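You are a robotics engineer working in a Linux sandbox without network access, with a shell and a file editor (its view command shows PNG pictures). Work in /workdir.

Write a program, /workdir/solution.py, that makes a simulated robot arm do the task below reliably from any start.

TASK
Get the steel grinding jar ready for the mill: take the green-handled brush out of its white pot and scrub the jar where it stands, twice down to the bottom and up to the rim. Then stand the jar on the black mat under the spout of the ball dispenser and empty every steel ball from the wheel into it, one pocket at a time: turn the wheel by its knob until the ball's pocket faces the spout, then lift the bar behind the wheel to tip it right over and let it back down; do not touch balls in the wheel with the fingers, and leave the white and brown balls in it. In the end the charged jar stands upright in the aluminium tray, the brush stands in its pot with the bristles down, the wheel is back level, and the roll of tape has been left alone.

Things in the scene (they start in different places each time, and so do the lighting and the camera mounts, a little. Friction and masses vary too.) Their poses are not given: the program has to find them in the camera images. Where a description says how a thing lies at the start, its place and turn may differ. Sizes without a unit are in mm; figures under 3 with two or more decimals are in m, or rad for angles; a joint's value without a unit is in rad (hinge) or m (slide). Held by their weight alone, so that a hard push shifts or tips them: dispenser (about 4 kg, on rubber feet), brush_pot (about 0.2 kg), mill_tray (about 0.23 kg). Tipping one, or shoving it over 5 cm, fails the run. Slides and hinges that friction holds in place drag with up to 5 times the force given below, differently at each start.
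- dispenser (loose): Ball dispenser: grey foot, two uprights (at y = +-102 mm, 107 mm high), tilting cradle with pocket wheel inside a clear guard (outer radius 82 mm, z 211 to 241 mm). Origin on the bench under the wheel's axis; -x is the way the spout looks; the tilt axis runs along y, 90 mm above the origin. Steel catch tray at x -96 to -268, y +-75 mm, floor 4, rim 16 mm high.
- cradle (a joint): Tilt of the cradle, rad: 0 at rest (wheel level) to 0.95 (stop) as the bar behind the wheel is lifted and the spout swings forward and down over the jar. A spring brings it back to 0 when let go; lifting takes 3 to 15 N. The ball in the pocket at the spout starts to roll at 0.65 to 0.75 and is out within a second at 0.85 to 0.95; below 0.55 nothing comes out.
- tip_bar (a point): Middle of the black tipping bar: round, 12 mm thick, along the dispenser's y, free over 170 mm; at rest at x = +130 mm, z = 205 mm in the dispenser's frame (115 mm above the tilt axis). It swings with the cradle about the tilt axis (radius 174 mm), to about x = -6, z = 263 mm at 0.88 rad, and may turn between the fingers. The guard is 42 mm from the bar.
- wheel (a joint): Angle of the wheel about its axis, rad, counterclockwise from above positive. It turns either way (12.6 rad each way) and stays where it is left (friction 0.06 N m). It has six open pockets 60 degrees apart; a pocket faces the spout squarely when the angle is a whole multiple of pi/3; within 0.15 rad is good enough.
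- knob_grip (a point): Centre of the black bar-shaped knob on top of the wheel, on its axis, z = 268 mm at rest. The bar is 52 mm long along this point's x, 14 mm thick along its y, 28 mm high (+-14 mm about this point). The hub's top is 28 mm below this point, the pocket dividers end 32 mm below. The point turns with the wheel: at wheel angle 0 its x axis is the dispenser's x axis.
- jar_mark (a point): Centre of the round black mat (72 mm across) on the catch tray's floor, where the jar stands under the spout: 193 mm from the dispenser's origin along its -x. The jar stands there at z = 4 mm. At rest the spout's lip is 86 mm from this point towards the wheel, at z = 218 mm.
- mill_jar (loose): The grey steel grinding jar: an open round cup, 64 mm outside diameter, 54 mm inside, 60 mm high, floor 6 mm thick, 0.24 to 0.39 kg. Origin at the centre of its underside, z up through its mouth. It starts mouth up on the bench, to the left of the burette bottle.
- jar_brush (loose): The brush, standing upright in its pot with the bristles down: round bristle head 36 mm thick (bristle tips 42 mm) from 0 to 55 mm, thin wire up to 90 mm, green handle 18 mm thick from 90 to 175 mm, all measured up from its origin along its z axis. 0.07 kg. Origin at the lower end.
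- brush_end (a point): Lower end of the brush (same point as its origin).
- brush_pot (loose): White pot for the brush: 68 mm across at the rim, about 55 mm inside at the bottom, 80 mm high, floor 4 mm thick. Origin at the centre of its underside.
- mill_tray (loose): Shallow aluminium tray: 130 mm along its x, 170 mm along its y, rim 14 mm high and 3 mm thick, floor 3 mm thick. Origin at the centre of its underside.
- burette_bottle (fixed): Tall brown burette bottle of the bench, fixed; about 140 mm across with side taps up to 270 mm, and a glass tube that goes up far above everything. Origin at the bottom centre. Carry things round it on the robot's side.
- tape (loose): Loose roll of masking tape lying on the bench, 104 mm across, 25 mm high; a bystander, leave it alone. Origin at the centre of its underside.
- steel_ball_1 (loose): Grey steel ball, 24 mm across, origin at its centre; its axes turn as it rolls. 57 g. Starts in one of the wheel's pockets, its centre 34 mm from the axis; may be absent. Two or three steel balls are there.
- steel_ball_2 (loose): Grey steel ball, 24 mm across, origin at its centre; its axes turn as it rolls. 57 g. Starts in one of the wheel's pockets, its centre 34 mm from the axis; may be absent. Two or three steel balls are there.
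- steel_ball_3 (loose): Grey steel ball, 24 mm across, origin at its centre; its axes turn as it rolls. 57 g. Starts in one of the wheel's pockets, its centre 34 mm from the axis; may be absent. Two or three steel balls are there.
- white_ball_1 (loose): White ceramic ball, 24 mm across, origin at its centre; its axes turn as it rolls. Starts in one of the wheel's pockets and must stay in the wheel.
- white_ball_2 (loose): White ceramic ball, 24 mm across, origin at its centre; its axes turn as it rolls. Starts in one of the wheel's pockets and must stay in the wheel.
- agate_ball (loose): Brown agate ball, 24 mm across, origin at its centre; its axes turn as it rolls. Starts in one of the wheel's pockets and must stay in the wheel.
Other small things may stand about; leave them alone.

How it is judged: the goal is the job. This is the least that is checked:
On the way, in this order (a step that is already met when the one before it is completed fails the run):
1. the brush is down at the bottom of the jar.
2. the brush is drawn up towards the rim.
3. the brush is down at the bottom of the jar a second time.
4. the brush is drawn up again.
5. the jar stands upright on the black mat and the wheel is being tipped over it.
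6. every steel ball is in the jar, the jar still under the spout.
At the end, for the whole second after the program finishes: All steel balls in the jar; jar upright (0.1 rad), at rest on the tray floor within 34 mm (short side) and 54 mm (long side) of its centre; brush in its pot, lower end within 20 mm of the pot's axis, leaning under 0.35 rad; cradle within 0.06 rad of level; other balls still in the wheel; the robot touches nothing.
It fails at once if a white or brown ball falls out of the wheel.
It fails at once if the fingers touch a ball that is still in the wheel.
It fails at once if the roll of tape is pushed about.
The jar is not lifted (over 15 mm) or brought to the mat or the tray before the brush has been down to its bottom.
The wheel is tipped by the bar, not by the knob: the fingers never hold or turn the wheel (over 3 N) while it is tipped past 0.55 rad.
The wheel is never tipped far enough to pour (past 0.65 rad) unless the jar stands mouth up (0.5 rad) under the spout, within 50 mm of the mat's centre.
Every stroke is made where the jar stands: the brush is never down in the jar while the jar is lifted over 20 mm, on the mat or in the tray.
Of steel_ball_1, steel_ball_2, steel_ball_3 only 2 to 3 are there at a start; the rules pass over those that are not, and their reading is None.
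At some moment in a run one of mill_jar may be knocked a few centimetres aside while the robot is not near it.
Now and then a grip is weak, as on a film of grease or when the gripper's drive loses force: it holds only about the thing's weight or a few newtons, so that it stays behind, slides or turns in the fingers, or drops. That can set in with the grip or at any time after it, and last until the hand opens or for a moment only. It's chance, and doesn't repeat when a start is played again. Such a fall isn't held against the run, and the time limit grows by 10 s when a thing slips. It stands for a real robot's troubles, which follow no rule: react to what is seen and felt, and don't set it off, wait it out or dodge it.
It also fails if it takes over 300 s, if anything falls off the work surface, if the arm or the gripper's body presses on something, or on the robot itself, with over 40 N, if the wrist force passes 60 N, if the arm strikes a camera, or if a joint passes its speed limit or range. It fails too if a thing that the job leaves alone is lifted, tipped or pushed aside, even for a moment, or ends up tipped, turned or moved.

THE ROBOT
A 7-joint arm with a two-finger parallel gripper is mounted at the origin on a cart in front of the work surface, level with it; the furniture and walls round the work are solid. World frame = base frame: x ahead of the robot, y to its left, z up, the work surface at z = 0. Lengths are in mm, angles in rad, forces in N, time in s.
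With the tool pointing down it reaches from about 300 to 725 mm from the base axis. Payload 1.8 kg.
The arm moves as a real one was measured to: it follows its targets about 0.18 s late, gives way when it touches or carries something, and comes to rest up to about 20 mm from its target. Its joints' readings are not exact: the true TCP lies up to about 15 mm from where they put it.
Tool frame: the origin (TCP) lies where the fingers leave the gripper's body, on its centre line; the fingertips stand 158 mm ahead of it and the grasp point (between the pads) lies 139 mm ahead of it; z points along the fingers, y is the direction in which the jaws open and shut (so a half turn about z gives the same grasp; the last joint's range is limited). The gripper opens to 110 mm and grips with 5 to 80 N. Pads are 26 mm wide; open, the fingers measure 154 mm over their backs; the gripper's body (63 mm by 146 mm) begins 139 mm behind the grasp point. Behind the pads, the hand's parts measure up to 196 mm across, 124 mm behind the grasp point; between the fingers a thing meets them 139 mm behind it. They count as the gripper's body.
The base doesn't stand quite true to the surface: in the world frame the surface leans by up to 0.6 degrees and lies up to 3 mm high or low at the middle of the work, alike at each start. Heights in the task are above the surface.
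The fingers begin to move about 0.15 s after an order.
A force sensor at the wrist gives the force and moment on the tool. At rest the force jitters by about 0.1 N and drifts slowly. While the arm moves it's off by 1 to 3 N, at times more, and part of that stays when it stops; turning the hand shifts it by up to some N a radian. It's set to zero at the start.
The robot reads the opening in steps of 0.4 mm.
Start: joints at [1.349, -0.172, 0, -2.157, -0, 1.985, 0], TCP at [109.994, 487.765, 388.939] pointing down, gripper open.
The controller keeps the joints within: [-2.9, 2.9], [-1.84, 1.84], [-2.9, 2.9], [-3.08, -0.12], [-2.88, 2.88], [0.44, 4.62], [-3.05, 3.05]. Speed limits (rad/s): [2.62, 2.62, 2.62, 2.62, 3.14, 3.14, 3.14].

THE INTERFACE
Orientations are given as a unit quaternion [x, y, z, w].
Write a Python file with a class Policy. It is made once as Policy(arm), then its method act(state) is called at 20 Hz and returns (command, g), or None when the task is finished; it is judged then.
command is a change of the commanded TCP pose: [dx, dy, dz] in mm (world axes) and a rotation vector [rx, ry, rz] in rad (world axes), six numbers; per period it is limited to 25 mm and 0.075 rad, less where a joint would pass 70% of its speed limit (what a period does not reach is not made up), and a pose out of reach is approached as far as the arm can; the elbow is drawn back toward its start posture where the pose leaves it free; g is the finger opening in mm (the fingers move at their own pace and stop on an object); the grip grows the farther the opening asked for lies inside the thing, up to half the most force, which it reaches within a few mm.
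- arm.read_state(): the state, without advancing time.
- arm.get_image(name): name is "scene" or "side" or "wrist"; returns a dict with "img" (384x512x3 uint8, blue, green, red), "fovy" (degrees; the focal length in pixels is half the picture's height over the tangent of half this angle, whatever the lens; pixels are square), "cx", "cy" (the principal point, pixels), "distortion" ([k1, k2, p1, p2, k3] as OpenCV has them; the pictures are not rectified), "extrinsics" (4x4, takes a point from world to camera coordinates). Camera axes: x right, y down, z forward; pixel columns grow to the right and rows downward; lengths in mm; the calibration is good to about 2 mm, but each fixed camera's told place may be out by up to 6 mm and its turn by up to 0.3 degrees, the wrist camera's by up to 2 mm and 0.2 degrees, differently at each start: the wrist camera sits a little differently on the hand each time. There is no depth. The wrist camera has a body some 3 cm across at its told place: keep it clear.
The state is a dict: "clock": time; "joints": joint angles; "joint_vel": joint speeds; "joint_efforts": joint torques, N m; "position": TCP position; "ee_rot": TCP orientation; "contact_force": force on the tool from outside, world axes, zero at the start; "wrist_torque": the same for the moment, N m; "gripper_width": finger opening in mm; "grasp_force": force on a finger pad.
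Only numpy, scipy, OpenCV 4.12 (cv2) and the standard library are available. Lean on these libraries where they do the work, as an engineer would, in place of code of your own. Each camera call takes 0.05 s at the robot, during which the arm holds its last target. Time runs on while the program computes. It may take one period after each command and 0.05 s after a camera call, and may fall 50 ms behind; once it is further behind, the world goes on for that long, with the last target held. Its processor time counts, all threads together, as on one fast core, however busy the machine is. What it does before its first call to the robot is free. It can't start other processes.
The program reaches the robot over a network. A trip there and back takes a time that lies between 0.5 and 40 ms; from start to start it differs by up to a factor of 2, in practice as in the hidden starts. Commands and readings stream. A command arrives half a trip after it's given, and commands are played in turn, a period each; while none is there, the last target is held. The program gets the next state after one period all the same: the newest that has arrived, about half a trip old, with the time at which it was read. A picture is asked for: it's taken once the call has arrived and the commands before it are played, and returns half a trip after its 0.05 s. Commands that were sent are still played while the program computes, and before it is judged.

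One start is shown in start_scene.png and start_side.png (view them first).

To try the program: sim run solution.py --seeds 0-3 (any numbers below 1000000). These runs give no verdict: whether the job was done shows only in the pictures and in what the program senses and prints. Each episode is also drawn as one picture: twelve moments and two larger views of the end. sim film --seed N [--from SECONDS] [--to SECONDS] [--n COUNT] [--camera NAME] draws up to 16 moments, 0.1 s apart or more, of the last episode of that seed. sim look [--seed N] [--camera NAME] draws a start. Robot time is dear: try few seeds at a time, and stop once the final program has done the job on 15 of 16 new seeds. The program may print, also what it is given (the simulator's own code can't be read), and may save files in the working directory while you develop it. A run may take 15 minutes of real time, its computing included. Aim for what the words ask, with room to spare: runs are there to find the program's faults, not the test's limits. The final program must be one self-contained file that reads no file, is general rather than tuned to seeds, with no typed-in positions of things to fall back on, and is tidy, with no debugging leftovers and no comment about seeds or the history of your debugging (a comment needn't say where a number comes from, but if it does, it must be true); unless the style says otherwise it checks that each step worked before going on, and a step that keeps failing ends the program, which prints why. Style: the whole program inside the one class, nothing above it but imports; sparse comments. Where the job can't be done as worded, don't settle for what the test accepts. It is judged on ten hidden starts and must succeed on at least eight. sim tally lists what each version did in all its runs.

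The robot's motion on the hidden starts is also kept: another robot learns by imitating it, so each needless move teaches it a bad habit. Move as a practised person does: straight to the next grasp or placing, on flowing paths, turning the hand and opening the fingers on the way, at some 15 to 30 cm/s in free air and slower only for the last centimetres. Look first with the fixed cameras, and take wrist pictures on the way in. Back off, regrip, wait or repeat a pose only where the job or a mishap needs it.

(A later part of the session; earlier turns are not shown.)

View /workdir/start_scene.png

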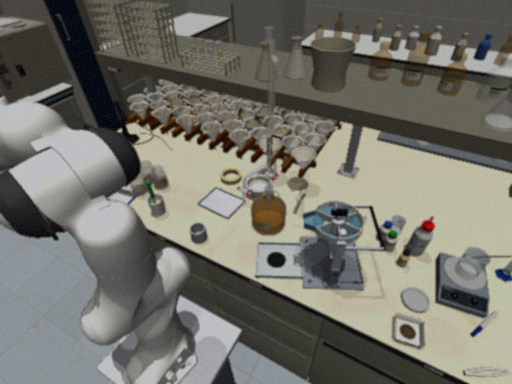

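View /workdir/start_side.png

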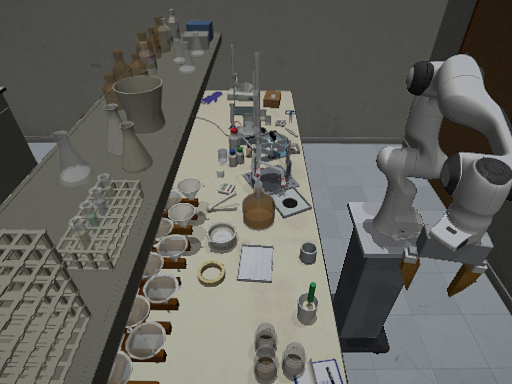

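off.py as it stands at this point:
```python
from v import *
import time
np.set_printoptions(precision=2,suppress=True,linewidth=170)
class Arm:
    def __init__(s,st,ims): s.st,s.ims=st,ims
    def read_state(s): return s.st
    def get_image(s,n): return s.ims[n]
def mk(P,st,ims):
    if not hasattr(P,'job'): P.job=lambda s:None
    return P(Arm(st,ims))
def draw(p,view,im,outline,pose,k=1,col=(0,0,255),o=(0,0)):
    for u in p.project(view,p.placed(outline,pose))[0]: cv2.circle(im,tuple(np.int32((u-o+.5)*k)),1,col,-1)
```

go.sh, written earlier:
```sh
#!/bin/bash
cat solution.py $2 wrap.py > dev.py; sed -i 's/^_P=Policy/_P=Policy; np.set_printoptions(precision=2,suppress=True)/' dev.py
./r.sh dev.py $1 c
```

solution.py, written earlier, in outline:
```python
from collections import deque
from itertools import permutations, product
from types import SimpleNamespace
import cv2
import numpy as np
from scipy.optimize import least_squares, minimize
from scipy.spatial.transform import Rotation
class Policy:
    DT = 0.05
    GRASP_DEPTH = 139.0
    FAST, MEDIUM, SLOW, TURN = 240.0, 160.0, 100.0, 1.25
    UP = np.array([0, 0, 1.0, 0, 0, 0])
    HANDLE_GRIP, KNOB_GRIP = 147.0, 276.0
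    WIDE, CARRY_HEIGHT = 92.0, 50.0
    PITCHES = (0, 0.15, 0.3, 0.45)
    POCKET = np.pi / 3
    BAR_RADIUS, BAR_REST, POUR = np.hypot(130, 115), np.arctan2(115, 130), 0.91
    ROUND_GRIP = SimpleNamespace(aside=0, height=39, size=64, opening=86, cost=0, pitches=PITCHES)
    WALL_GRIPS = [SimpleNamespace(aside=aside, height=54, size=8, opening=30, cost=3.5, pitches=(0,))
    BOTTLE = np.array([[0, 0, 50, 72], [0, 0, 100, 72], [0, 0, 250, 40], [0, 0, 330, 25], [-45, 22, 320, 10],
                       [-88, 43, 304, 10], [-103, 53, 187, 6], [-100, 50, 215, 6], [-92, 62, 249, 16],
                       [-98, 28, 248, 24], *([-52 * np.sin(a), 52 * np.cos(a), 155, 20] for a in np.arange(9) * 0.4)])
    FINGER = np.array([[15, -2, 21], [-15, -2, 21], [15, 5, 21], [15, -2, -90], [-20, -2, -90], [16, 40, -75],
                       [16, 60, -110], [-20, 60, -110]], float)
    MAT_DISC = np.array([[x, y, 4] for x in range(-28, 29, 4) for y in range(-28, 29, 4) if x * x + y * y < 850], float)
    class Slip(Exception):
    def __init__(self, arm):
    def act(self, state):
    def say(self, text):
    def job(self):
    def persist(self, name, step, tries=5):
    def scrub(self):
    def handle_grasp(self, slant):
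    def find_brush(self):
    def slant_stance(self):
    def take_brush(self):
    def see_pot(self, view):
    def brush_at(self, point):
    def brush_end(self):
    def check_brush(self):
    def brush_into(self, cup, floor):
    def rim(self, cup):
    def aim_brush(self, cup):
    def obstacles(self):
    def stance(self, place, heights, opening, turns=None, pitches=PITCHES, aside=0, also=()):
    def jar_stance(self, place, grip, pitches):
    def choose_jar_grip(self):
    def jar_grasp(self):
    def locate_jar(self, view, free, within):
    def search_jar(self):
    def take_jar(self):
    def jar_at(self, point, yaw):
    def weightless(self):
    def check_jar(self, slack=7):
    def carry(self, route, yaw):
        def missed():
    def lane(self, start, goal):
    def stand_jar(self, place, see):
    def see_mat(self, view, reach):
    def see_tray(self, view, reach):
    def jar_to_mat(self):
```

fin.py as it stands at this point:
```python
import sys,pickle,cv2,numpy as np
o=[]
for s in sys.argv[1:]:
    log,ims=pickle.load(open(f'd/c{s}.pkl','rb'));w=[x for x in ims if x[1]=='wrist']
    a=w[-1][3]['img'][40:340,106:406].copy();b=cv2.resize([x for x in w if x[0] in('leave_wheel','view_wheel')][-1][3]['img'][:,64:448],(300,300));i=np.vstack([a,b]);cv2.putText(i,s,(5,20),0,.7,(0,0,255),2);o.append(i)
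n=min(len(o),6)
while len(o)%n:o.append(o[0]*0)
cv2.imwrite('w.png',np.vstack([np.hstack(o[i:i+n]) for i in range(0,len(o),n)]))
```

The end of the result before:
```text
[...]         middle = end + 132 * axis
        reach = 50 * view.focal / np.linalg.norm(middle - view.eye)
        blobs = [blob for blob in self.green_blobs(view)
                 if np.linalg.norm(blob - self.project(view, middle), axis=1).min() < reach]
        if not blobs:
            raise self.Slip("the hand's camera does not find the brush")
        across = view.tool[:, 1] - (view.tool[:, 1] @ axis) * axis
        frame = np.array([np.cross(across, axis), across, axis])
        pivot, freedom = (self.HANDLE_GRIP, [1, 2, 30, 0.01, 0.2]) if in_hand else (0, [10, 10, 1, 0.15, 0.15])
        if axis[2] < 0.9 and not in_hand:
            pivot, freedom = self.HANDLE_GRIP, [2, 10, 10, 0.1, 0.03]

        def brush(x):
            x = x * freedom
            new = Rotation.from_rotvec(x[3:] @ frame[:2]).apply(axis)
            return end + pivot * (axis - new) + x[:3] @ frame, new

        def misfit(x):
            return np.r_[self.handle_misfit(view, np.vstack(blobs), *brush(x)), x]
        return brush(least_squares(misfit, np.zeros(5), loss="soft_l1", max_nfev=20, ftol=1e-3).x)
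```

```bash
cd /workdir && cat > inj_stop.py <<'E'

class Policy(Policy):
    def job(s):
        return
        yield
    def __init__(s,arm):
        super().__init__(arm)
        for n in ('wrist','scene','side'): s.look(n)
E
./go.sh 200-239 inj_stop.py > /dev/null; cat > t17.py <<'E'
from off import *
import pickle
from solution import Policy
T=[]
for s in range(200,240):
    log,ims=pickle.load(open(f'd/c{s}.pkl','rb'));p=mk(Policy,log[0][0],{x[1]:x[3] for x in ims[:3]});r=[]
    a=p.agree;p.agree=lambda n,si:(r.append(n[:4]+' '+'/'.join('%.2f'%m for _,m in si)+(' d%.0f'%np.linalg.norm((si[0][0]-si[1][0])[:2]) if len(si)>1 else '')),a(n,si))[1]
    try:p.survey()
    except RuntimeError as e:print(s,'FAIL',e,r);continue
    print(s,*r,sep=' | ')
    v=p.look('side');im=cv2.resize(v.image,None,fx=2,fy=2,interpolation=cv2.INTER_CUBIC)
    for o,q in((p.box(-65,65,85,14),p.tray),(p.ring(32,60,10),p.jar),(p.ring(34,80,10),p.pot),(p.frame_outline()[::2],p.dispenser),(p.ring(69,0,12),p.bottle)):draw(p,v,im,o,q,2)
    u=np.int32(2*p.project(v,np.array([470,120,40.])));im=cv2.copyMakeBorder(im,300,300,300,300,0)[u[1]+70:u[1]+510,u[0]+170:u[0]+390];cv2.putText(im,str(s),(5,20),0,.6,(0,255,255),2);T.append(im)
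while len(T)%10:T.append(T[0]*0)
cv2.imwrite('t.png',np.vstack([np.hstack(T[i:i+10]) for i in range(0,len(T),10)]))
E
python3 t17.py
```

View /workdir/t.png

```text
200 | bure 0.87/0.90 d14 | mat 0.91 | disp 0.74 | jar 0.73/0.84 d20 | tray 0.68/0.71 d6
201 | bure 0.87/0.91 d8 | mat 0.91 | disp 0.75 | jar 0.73/0.86 d10 | tray 0.66/0.72 d7
202 | bure 0.87/0.92 d4 | mat 0.91 | disp 0.71 | jar 0.72/0.85 d6 | tray 0.66/0.70 d13
203 | bure 0.86/0.90 d22 | mat 0.91 | disp 0.70 | jar 0.53/0.66 d14 | tray 0.63/0.80 d3
204 | bure 0.86/0.92 d13 | mat 0.90 | disp 0.70 | jar 0.58/0.66 d8 | tray 0.60/0.78 d4
205 | bure 0.82/0.85 d14 | mat 0.89 | disp 0.71 | jar 0.58/0.58 d5 | tray 0.48/0.55 d14
206 | bure 0.83/0.89 d12 | mat 0.86 | disp 0.70 | jar 0.61/0.77 d5 | tray 0.58/0.73 d6
207 | bure 0.80/0.90 d7 | mat 0.89 | disp 0.71 | jar 0.57/0.74 d10 | tray 0.63/0.82 d13
208 | bure 0.87/0.90 d9 | mat 0.90 | disp 0.75 | jar 0.77/0.82 d1 | tray 0.72/0.60 d10
209 | bure 0.88/0.88 d16 | mat 0.92 | disp 0.72 | jar 0.71/0.73 d6 | tray 0.68/0.53 d7
210 | bure 0.87/0.90 d18 | mat 0.91 | disp 0.74 | jar 0.72/0.74 d8 | tray 0.70/0.68 d7
211 | bure 0.86/0.89 d11 | mat 0.88 | disp 0.66 | jar 0.56/0.63 d1 | tray 0.59/0.76 d14
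212 | bure 0.86/0.91 d5 | mat 0.88 | disp 0.66 | jar 0.67/0.82 d23 | tray 0.64/0.71 d15
213 | bure 0.87/0.91 d21 | mat 0.91 | disp 0.74 | jar 0.71/0.81 d5 | tray 0.71/0.75 d6
214 | bure 0.86/0.91 d3 | mat 0.90 | disp 0.69 | jar 0.66/0.55 d5 | tray 0.68/0.72 d12
215 | bure 0.88/0.88 d10 | mat 0.89 | disp 0.70 | jar 0.73/0.78 d4 | tray 0.67/0.71 d10
216 | bure 0.87/0.90 d22 | mat 0.88 | disp 0.70 | jar 0.72/0.82 d16 | tray 0.64/0.69 d7
217 | bure 0.87/0.92 d27 | mat 0.91 | disp 0.77 | jar 0.76/0.82 d12 | tray 0.68/0.65 d10
218 | bure 0.86/0.89 d25 | mat 0.91 | disp 0.74 | jar 0.72/0.74 d10 | tray 0.71/0.71 d12
219 | bure 0.85/0.92 d7 | mat 0.89 | disp 0.71 | jar 0.73/0.79 d12 | tray 0.67/0.71 d4
220 | bure 0.88/0.92 d23 | mat 0.92 | disp 0.73 | jar 0.74/0.73 d7 | tray 0.72/0.76 d8
221 | bure 0.87/0.90 d19 | mat 0.91 | disp 0.72 | jar 0.71/0.68 d15 | tray 0.60/0.58 d8
222 | bure 0.87/0.92 d22 | mat 0.91 | disp 0.76 | jar 0.78/0.83 d7 | tray 0.72/0.63 d7
223 | bure 0.85/0.86 d8 | mat 0.90 | disp 0.68 | jar 0.64/0.78 d7 | tray 0.59/0.79 d20
224 | bure 0.87/0.90 d11 | mat 0.91 | disp 0.76 | jar 0.76/0.81 d4 | tray 0.68/0.65 d5
225 | bure 0.87/0.91 d6 | mat 0.91 | disp 0.74 | jar 0.77/0.84 d10 | tray 0.63/0.64 d4
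226 | bure 0.87/0.92 d30 | mat 0.91 | disp 0.71 | jar 0.71/0.85 d13 | tray 0.65/0.73 d6
227 | bure 0.89/0.91 d17 | mat 0.93 | disp 0.73 | jar 0.73/0.72 d1 | tray 0.73/0.73 d6
228 | bure 0.86/0.87 d15 | mat 0.91 | disp 0.73 | jar 0.71/0.78 d10 | tray 0.69/0.70 d7
229 | bure 0.83/0.89 d26 | mat 0.89 | disp 0.72 | jar 0.62/0.79 d7 | tray 0.57/0.73 d12
230 | bure 0.84/0.91 d15 | mat 0.89 | disp 0.70 | jar 0.67/0.85 d1 | tray 0.64/0.76 d14
231 | bure 0.86/0.90 d18 | mat 0.91 | disp 0.68 | jar 0.62/0.83 d7 | tray 0.57/0.75 d9
232 | bure 0.85/0.92 d25 | mat 0.89 | disp 0.75 | jar 0.71/0.81 d11 | tray 0.65/0.71 d10
233 | bure 0.80/0.88 d23 | mat 0.90 | disp 0.67 | jar 0.58/0.73 d3 | tray 0.60/0.84 d15
234 | bure 0.87/0.89 d28 | mat 0.92 | disp 0.67 | jar 0.41/0.51 d13 | tray 0.45/0.62 d8
235 | bure 0.86/0.90 d6 | mat 0.90 | disp 0.72 | jar 0.64/0.65 d16 | tray 0.68/0.70 d16
236 | bure 0.86/0.92 d16 | mat 0.90 | disp 0.74 | jar 0.73/0.74 d12 | tray 0.67/0.73 d11
237 | bure 0.88/0.92 d18 | mat 0.92 | disp 0.75 | jar 0.75/0.79 d9 | tray 0.72/0.71 d4
238 | bure 0.86/0.92 d18 | mat 0.91 | disp 0.73 | jar 0.64/0.73 d6 | tray 0.63/0.69 d13
239 | bure 0.86/0.90 d5 | mat 0.90 | disp 0.75 | jar 0.76/0.85 d13 | tray 0.68/0.57 d10
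```

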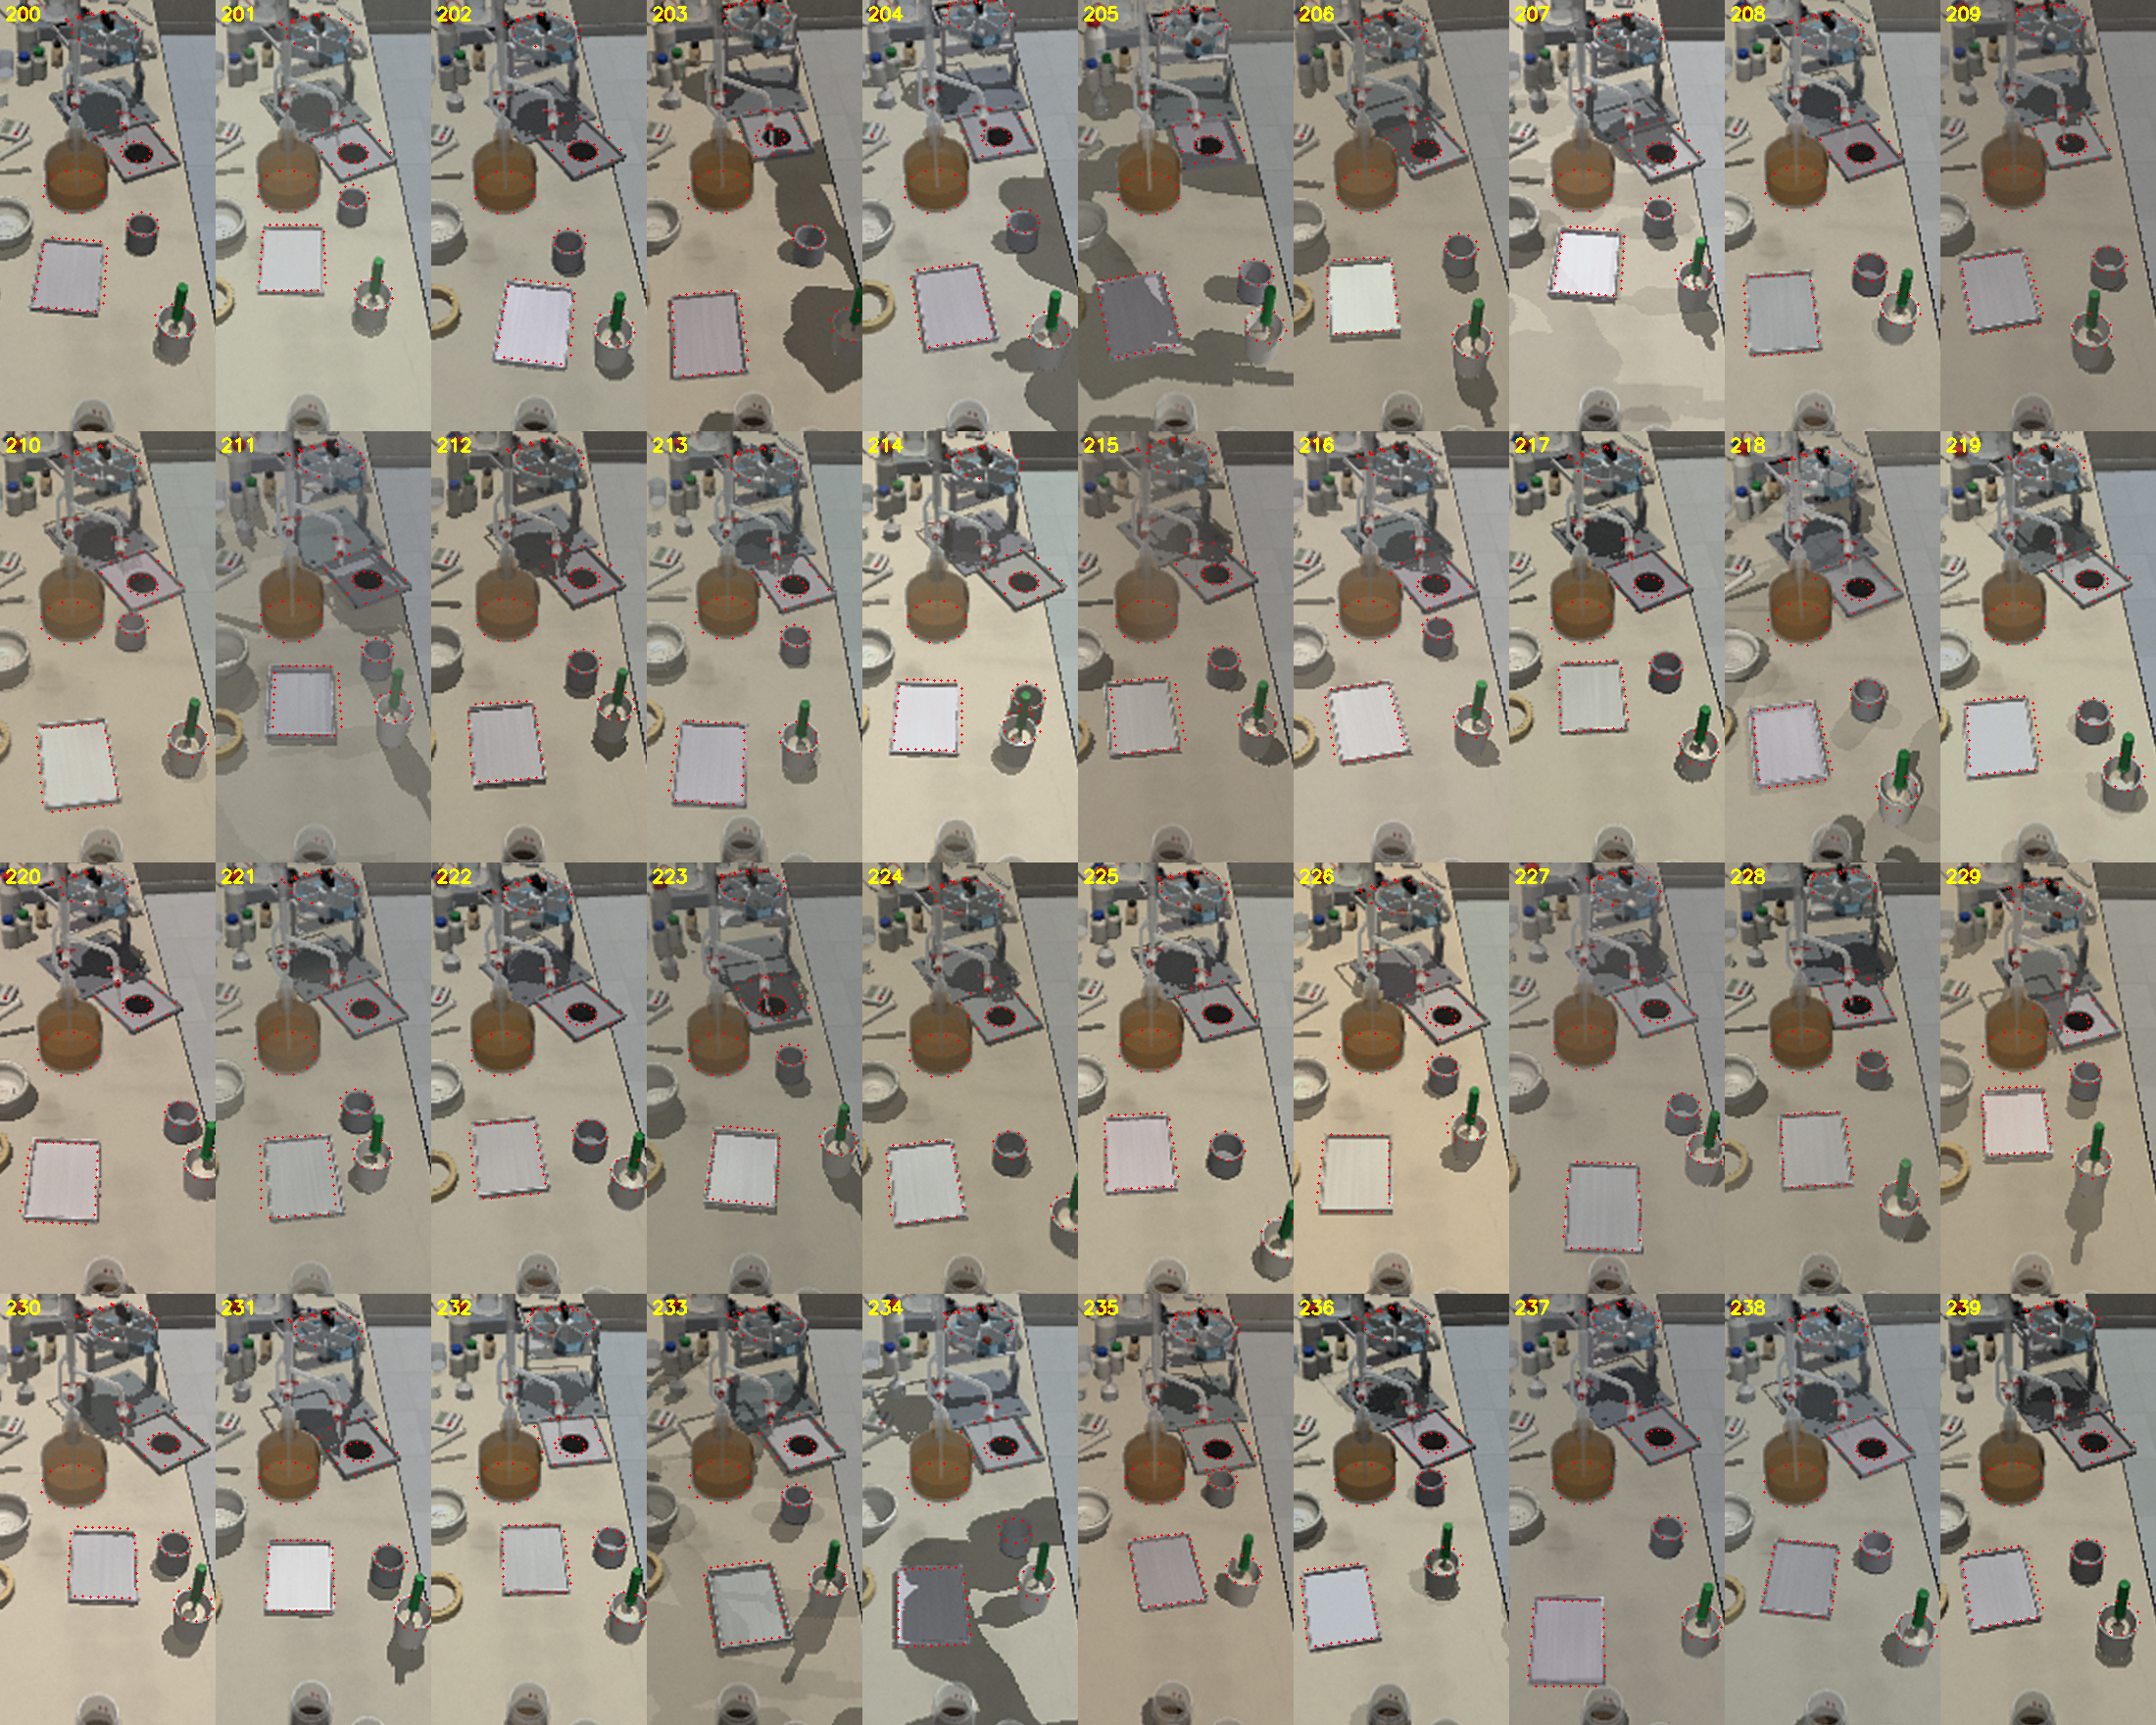

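```bash
cd /workdir && ./go.sh 214,229,234,235; python3 fin.py 214 229 234 235; python3 - <<'E'
import pickle,numpy as np
for s in (214,229,234,235):
    log,_=pickle.load(open(f'd/c{s}.pkl','rb'));last=-9
    for l in log:
        f=np.array(l[0]['contact_force'])
        if np.linalg.norm(f)>7 and not {'touch_down','tip','release'}&set(l[7]) and l[0]['clock']>last+.5: last=l[0]['clock'];print(s,'%.1f'%last,f.round(0),l[5][:3].round(),l[7][-4:])
E
```

View /workdir/w.png

```text
seed 214: ran (191.48 s, 0.29 s of it while the program computed)
  peaks (forces smoothed over 0.04 s; joint_speed as a share of its limit): {'wrist_N': 11.04, 'joint_speed': 0.4}
  printed:
     22.9 s  pockets: empty, steel, white, unseen, steel, white
     26.1 s  the jar has been moved off the mat
     36.0 s  pockets: empty, steel, white, unseen, steel, white
     36.0 s  the jar has been moved off the mat
     46.2 s  pockets: empty, steel, white, unseen, steel, white
     46.2 s  the jar has been moved off the mat
     56.2 s  pockets: empty, steel, white, unseen, steel, white
     56.2 s  the jar has been moved off the mat
     66.2 s  pockets: empty, steel, white, unseen, steel, white
     66.2 s  the jar has been moved off the mat
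     76.3 s  pockets: empty, steel, white, unseen, steel, white
     76.3 s  the jar has been moved off the mat
     86.4 s  pockets: empty, steel, white, unseen, steel, white
     86.4 s  the jar has been moved off the mat
     96.4 s  pockets: empty, steel, white, unseen, steel, white
     96.4 s  the jar has been moved off the mat
    106.5 s  pockets: empty, steel, white, unseen, steel, white
    106.5 s  the jar has been moved off the mat
    116.6 s  pockets: empty, steel, white, unseen, steel, white
    116.6 s  the jar has been moved off the mat
    121.6 s  standing the jar on the mat: the grip gave way
    129.5 s  pockets: empty, steel, white, unseen, steel, white
    129.5 s  the jar has been moved off the mat
    139.6 s  pockets: empty, steel, white, unseen, steel, white
    139.6 s  the jar has been moved off the mat
    149.6 s  pockets: empty, steel, white, unseen, steel, white
    149.6 s  the jar has been moved off the mat
    159.7 s  pockets: empty, steel, white, unseen, steel, white
    159.7 s  the jar has been moved off the mat
    169.8 s  pockets: empty, steel, white, unseen, steel, white
    169.8 s  the jar has been moved off the mat
    179.8 s  pockets: empty, steel, white, unseen, steel, white
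    179.8 s  the jar has been moved off the mat
    189.9 s  giving up: the wheel is still not empty of steel balls
    TAG 26930102_4453
seed 229: ran (74.93 s, 0.11 s of it while the program computed)
  peaks (forces smoothed over 0.04 s; joint_speed as a share of its limit): {'wrist_N': 11.5, 'joint_speed': 0.42}
  printed:
     24.7 s  pockets: agate, steel, white, unseen, white, steel
     37.9 s  pockets: agate, empty, white, steel, white, steel
     50.5 s  pockets: agate, empty, white, steel, white, empty
     63.4 s  pockets: agate, empty, white, empty, white, empty
     73.6 s  finished
    TAG 26747184_4454
seed 234: ran (73.99 s, 0.1 s of it while the program computed)
  peaks (forces smoothed over 0.04 s; joint_speed as a share of its limit): {'wrist_N': 14.2, 'joint_speed': 0.42}
  printed:
     24.2 s  pockets: agate, steel, steel, unseen, white, steel
     37.5 s  pockets: agate, empty, steel, white, white, steel
     49.3 s  pockets: agate, empty, empty, white, white, steel
     62.2 s  pockets: agate, empty, empty, white, white, empty
     72.7 s  finished
    TAG 26750543_4457
seed 235: ran (60.66 s, 0.11 s of it while the program computed)
  peaks (forces smoothed over 0.04 s; joint_speed as a share of its limit): {'wrist_N': 15.27, 'joint_speed': 0.43}
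  printed:
     24.6 s  pockets: steel, empty, steel, unseen, white, agate
     37.1 s  pockets: empty, empty, steel, white, white, agate
     49.6 s  pockets: empty, empty, empty, white, white, agate
     59.4 s  finished
    TAG 26708574_4455
seed 214 drawn, picture: /workdir/pics/film_142_214.png
seed 229 drawn, picture: /workdir/pics/film_142_229.png
seed 234 drawn, picture: /workdir/pics/film_142_234.png
seed 235 drawn, picture: /workdir/pics/film_142_235.png
4 run
214 6.9 [-1. -4.  6.] [419. 226. 155.] ['job', 'persist', 'scrub', 'move']
214 9.0 [-1. -3.  6.] [417. 227. 155.] ['job', 'persist', 'scrub', 'move']
214 29.7 [-5. -8.  7.] [ 362. -132.   47.] ['jar_to_mat', 'take_jar', 'grip', 'wait']
214 40.1 [-6. -8.  6.] [ 366. -179.   41.] ['jar_to_mat', 'take_jar', 'grip', 'wait']
214 60.3 [-4. -7.  5.] [ 367. -179.   44.] ['jar_to_mat', 'take_jar', 'grip', 'wait']
214 90.4 [-3. -6.  4.] [ 367. -179.   43.] ['jar_to_mat', 'take_jar', 'grip', 'wait']
214 123.4 [-4. -7.  4.] [ 369. -177.   40.] ['jar_to_mat', 'take_jar', 'grip', 'wait']
229 10.2 [0. 0. 8.] [443.  78. 156.] ['job', 'persist', 'scrub', 'move']
229 26.0 [-7. -2.  2.] [ 500. -320.  286.] ['charge', 'spin_wheel', 'grip', 'wait']
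229 37.6 [ 1.  7. -0.] [ 506. -341.  345.] ['job', 'charge', 'view_wheel', 'move']
229 38.8 [ 2.  7. -1.] [ 497. -320.  287.] ['charge', 'spin_wheel', 'reach', 'wait']
229 42.5 [-5.  6.  0.] [ 496. -325.  320.] ['job', 'charge', 'pour', 'move']
229 51.6 [-4. 13.  4.] [ 497. -321.  281.] ['charge', 'spin_wheel', 'grip', 'wait']
229 52.2 [-5.  5.  1.] [ 497. -320.  281.] ['job', 'charge', 'spin_wheel', 'move']
234 9.5 [-2. -0.  7.] [435. 150. 155.] ['job', 'persist', 'scrub', 'move']
234 50.5 [-1.  8.  4.] [ 476. -346.  280.] ['charge', 'spin_wheel', 'grip', 'wait']
234 67.2 [ 1. -1. -8.] [ 402. -125.   81.] ['persist', 'jar_to_tray', 'carry', 'move']
235 10.1 [-4. -0.  7.] [441.   5. 161.] ['job', 'persist', 'scrub', 'move']
235 38.4 [ 7.  2. -4.] [ 462. -347.  287.] ['charge', 'spin_wheel', 'grip', 'wait']
```

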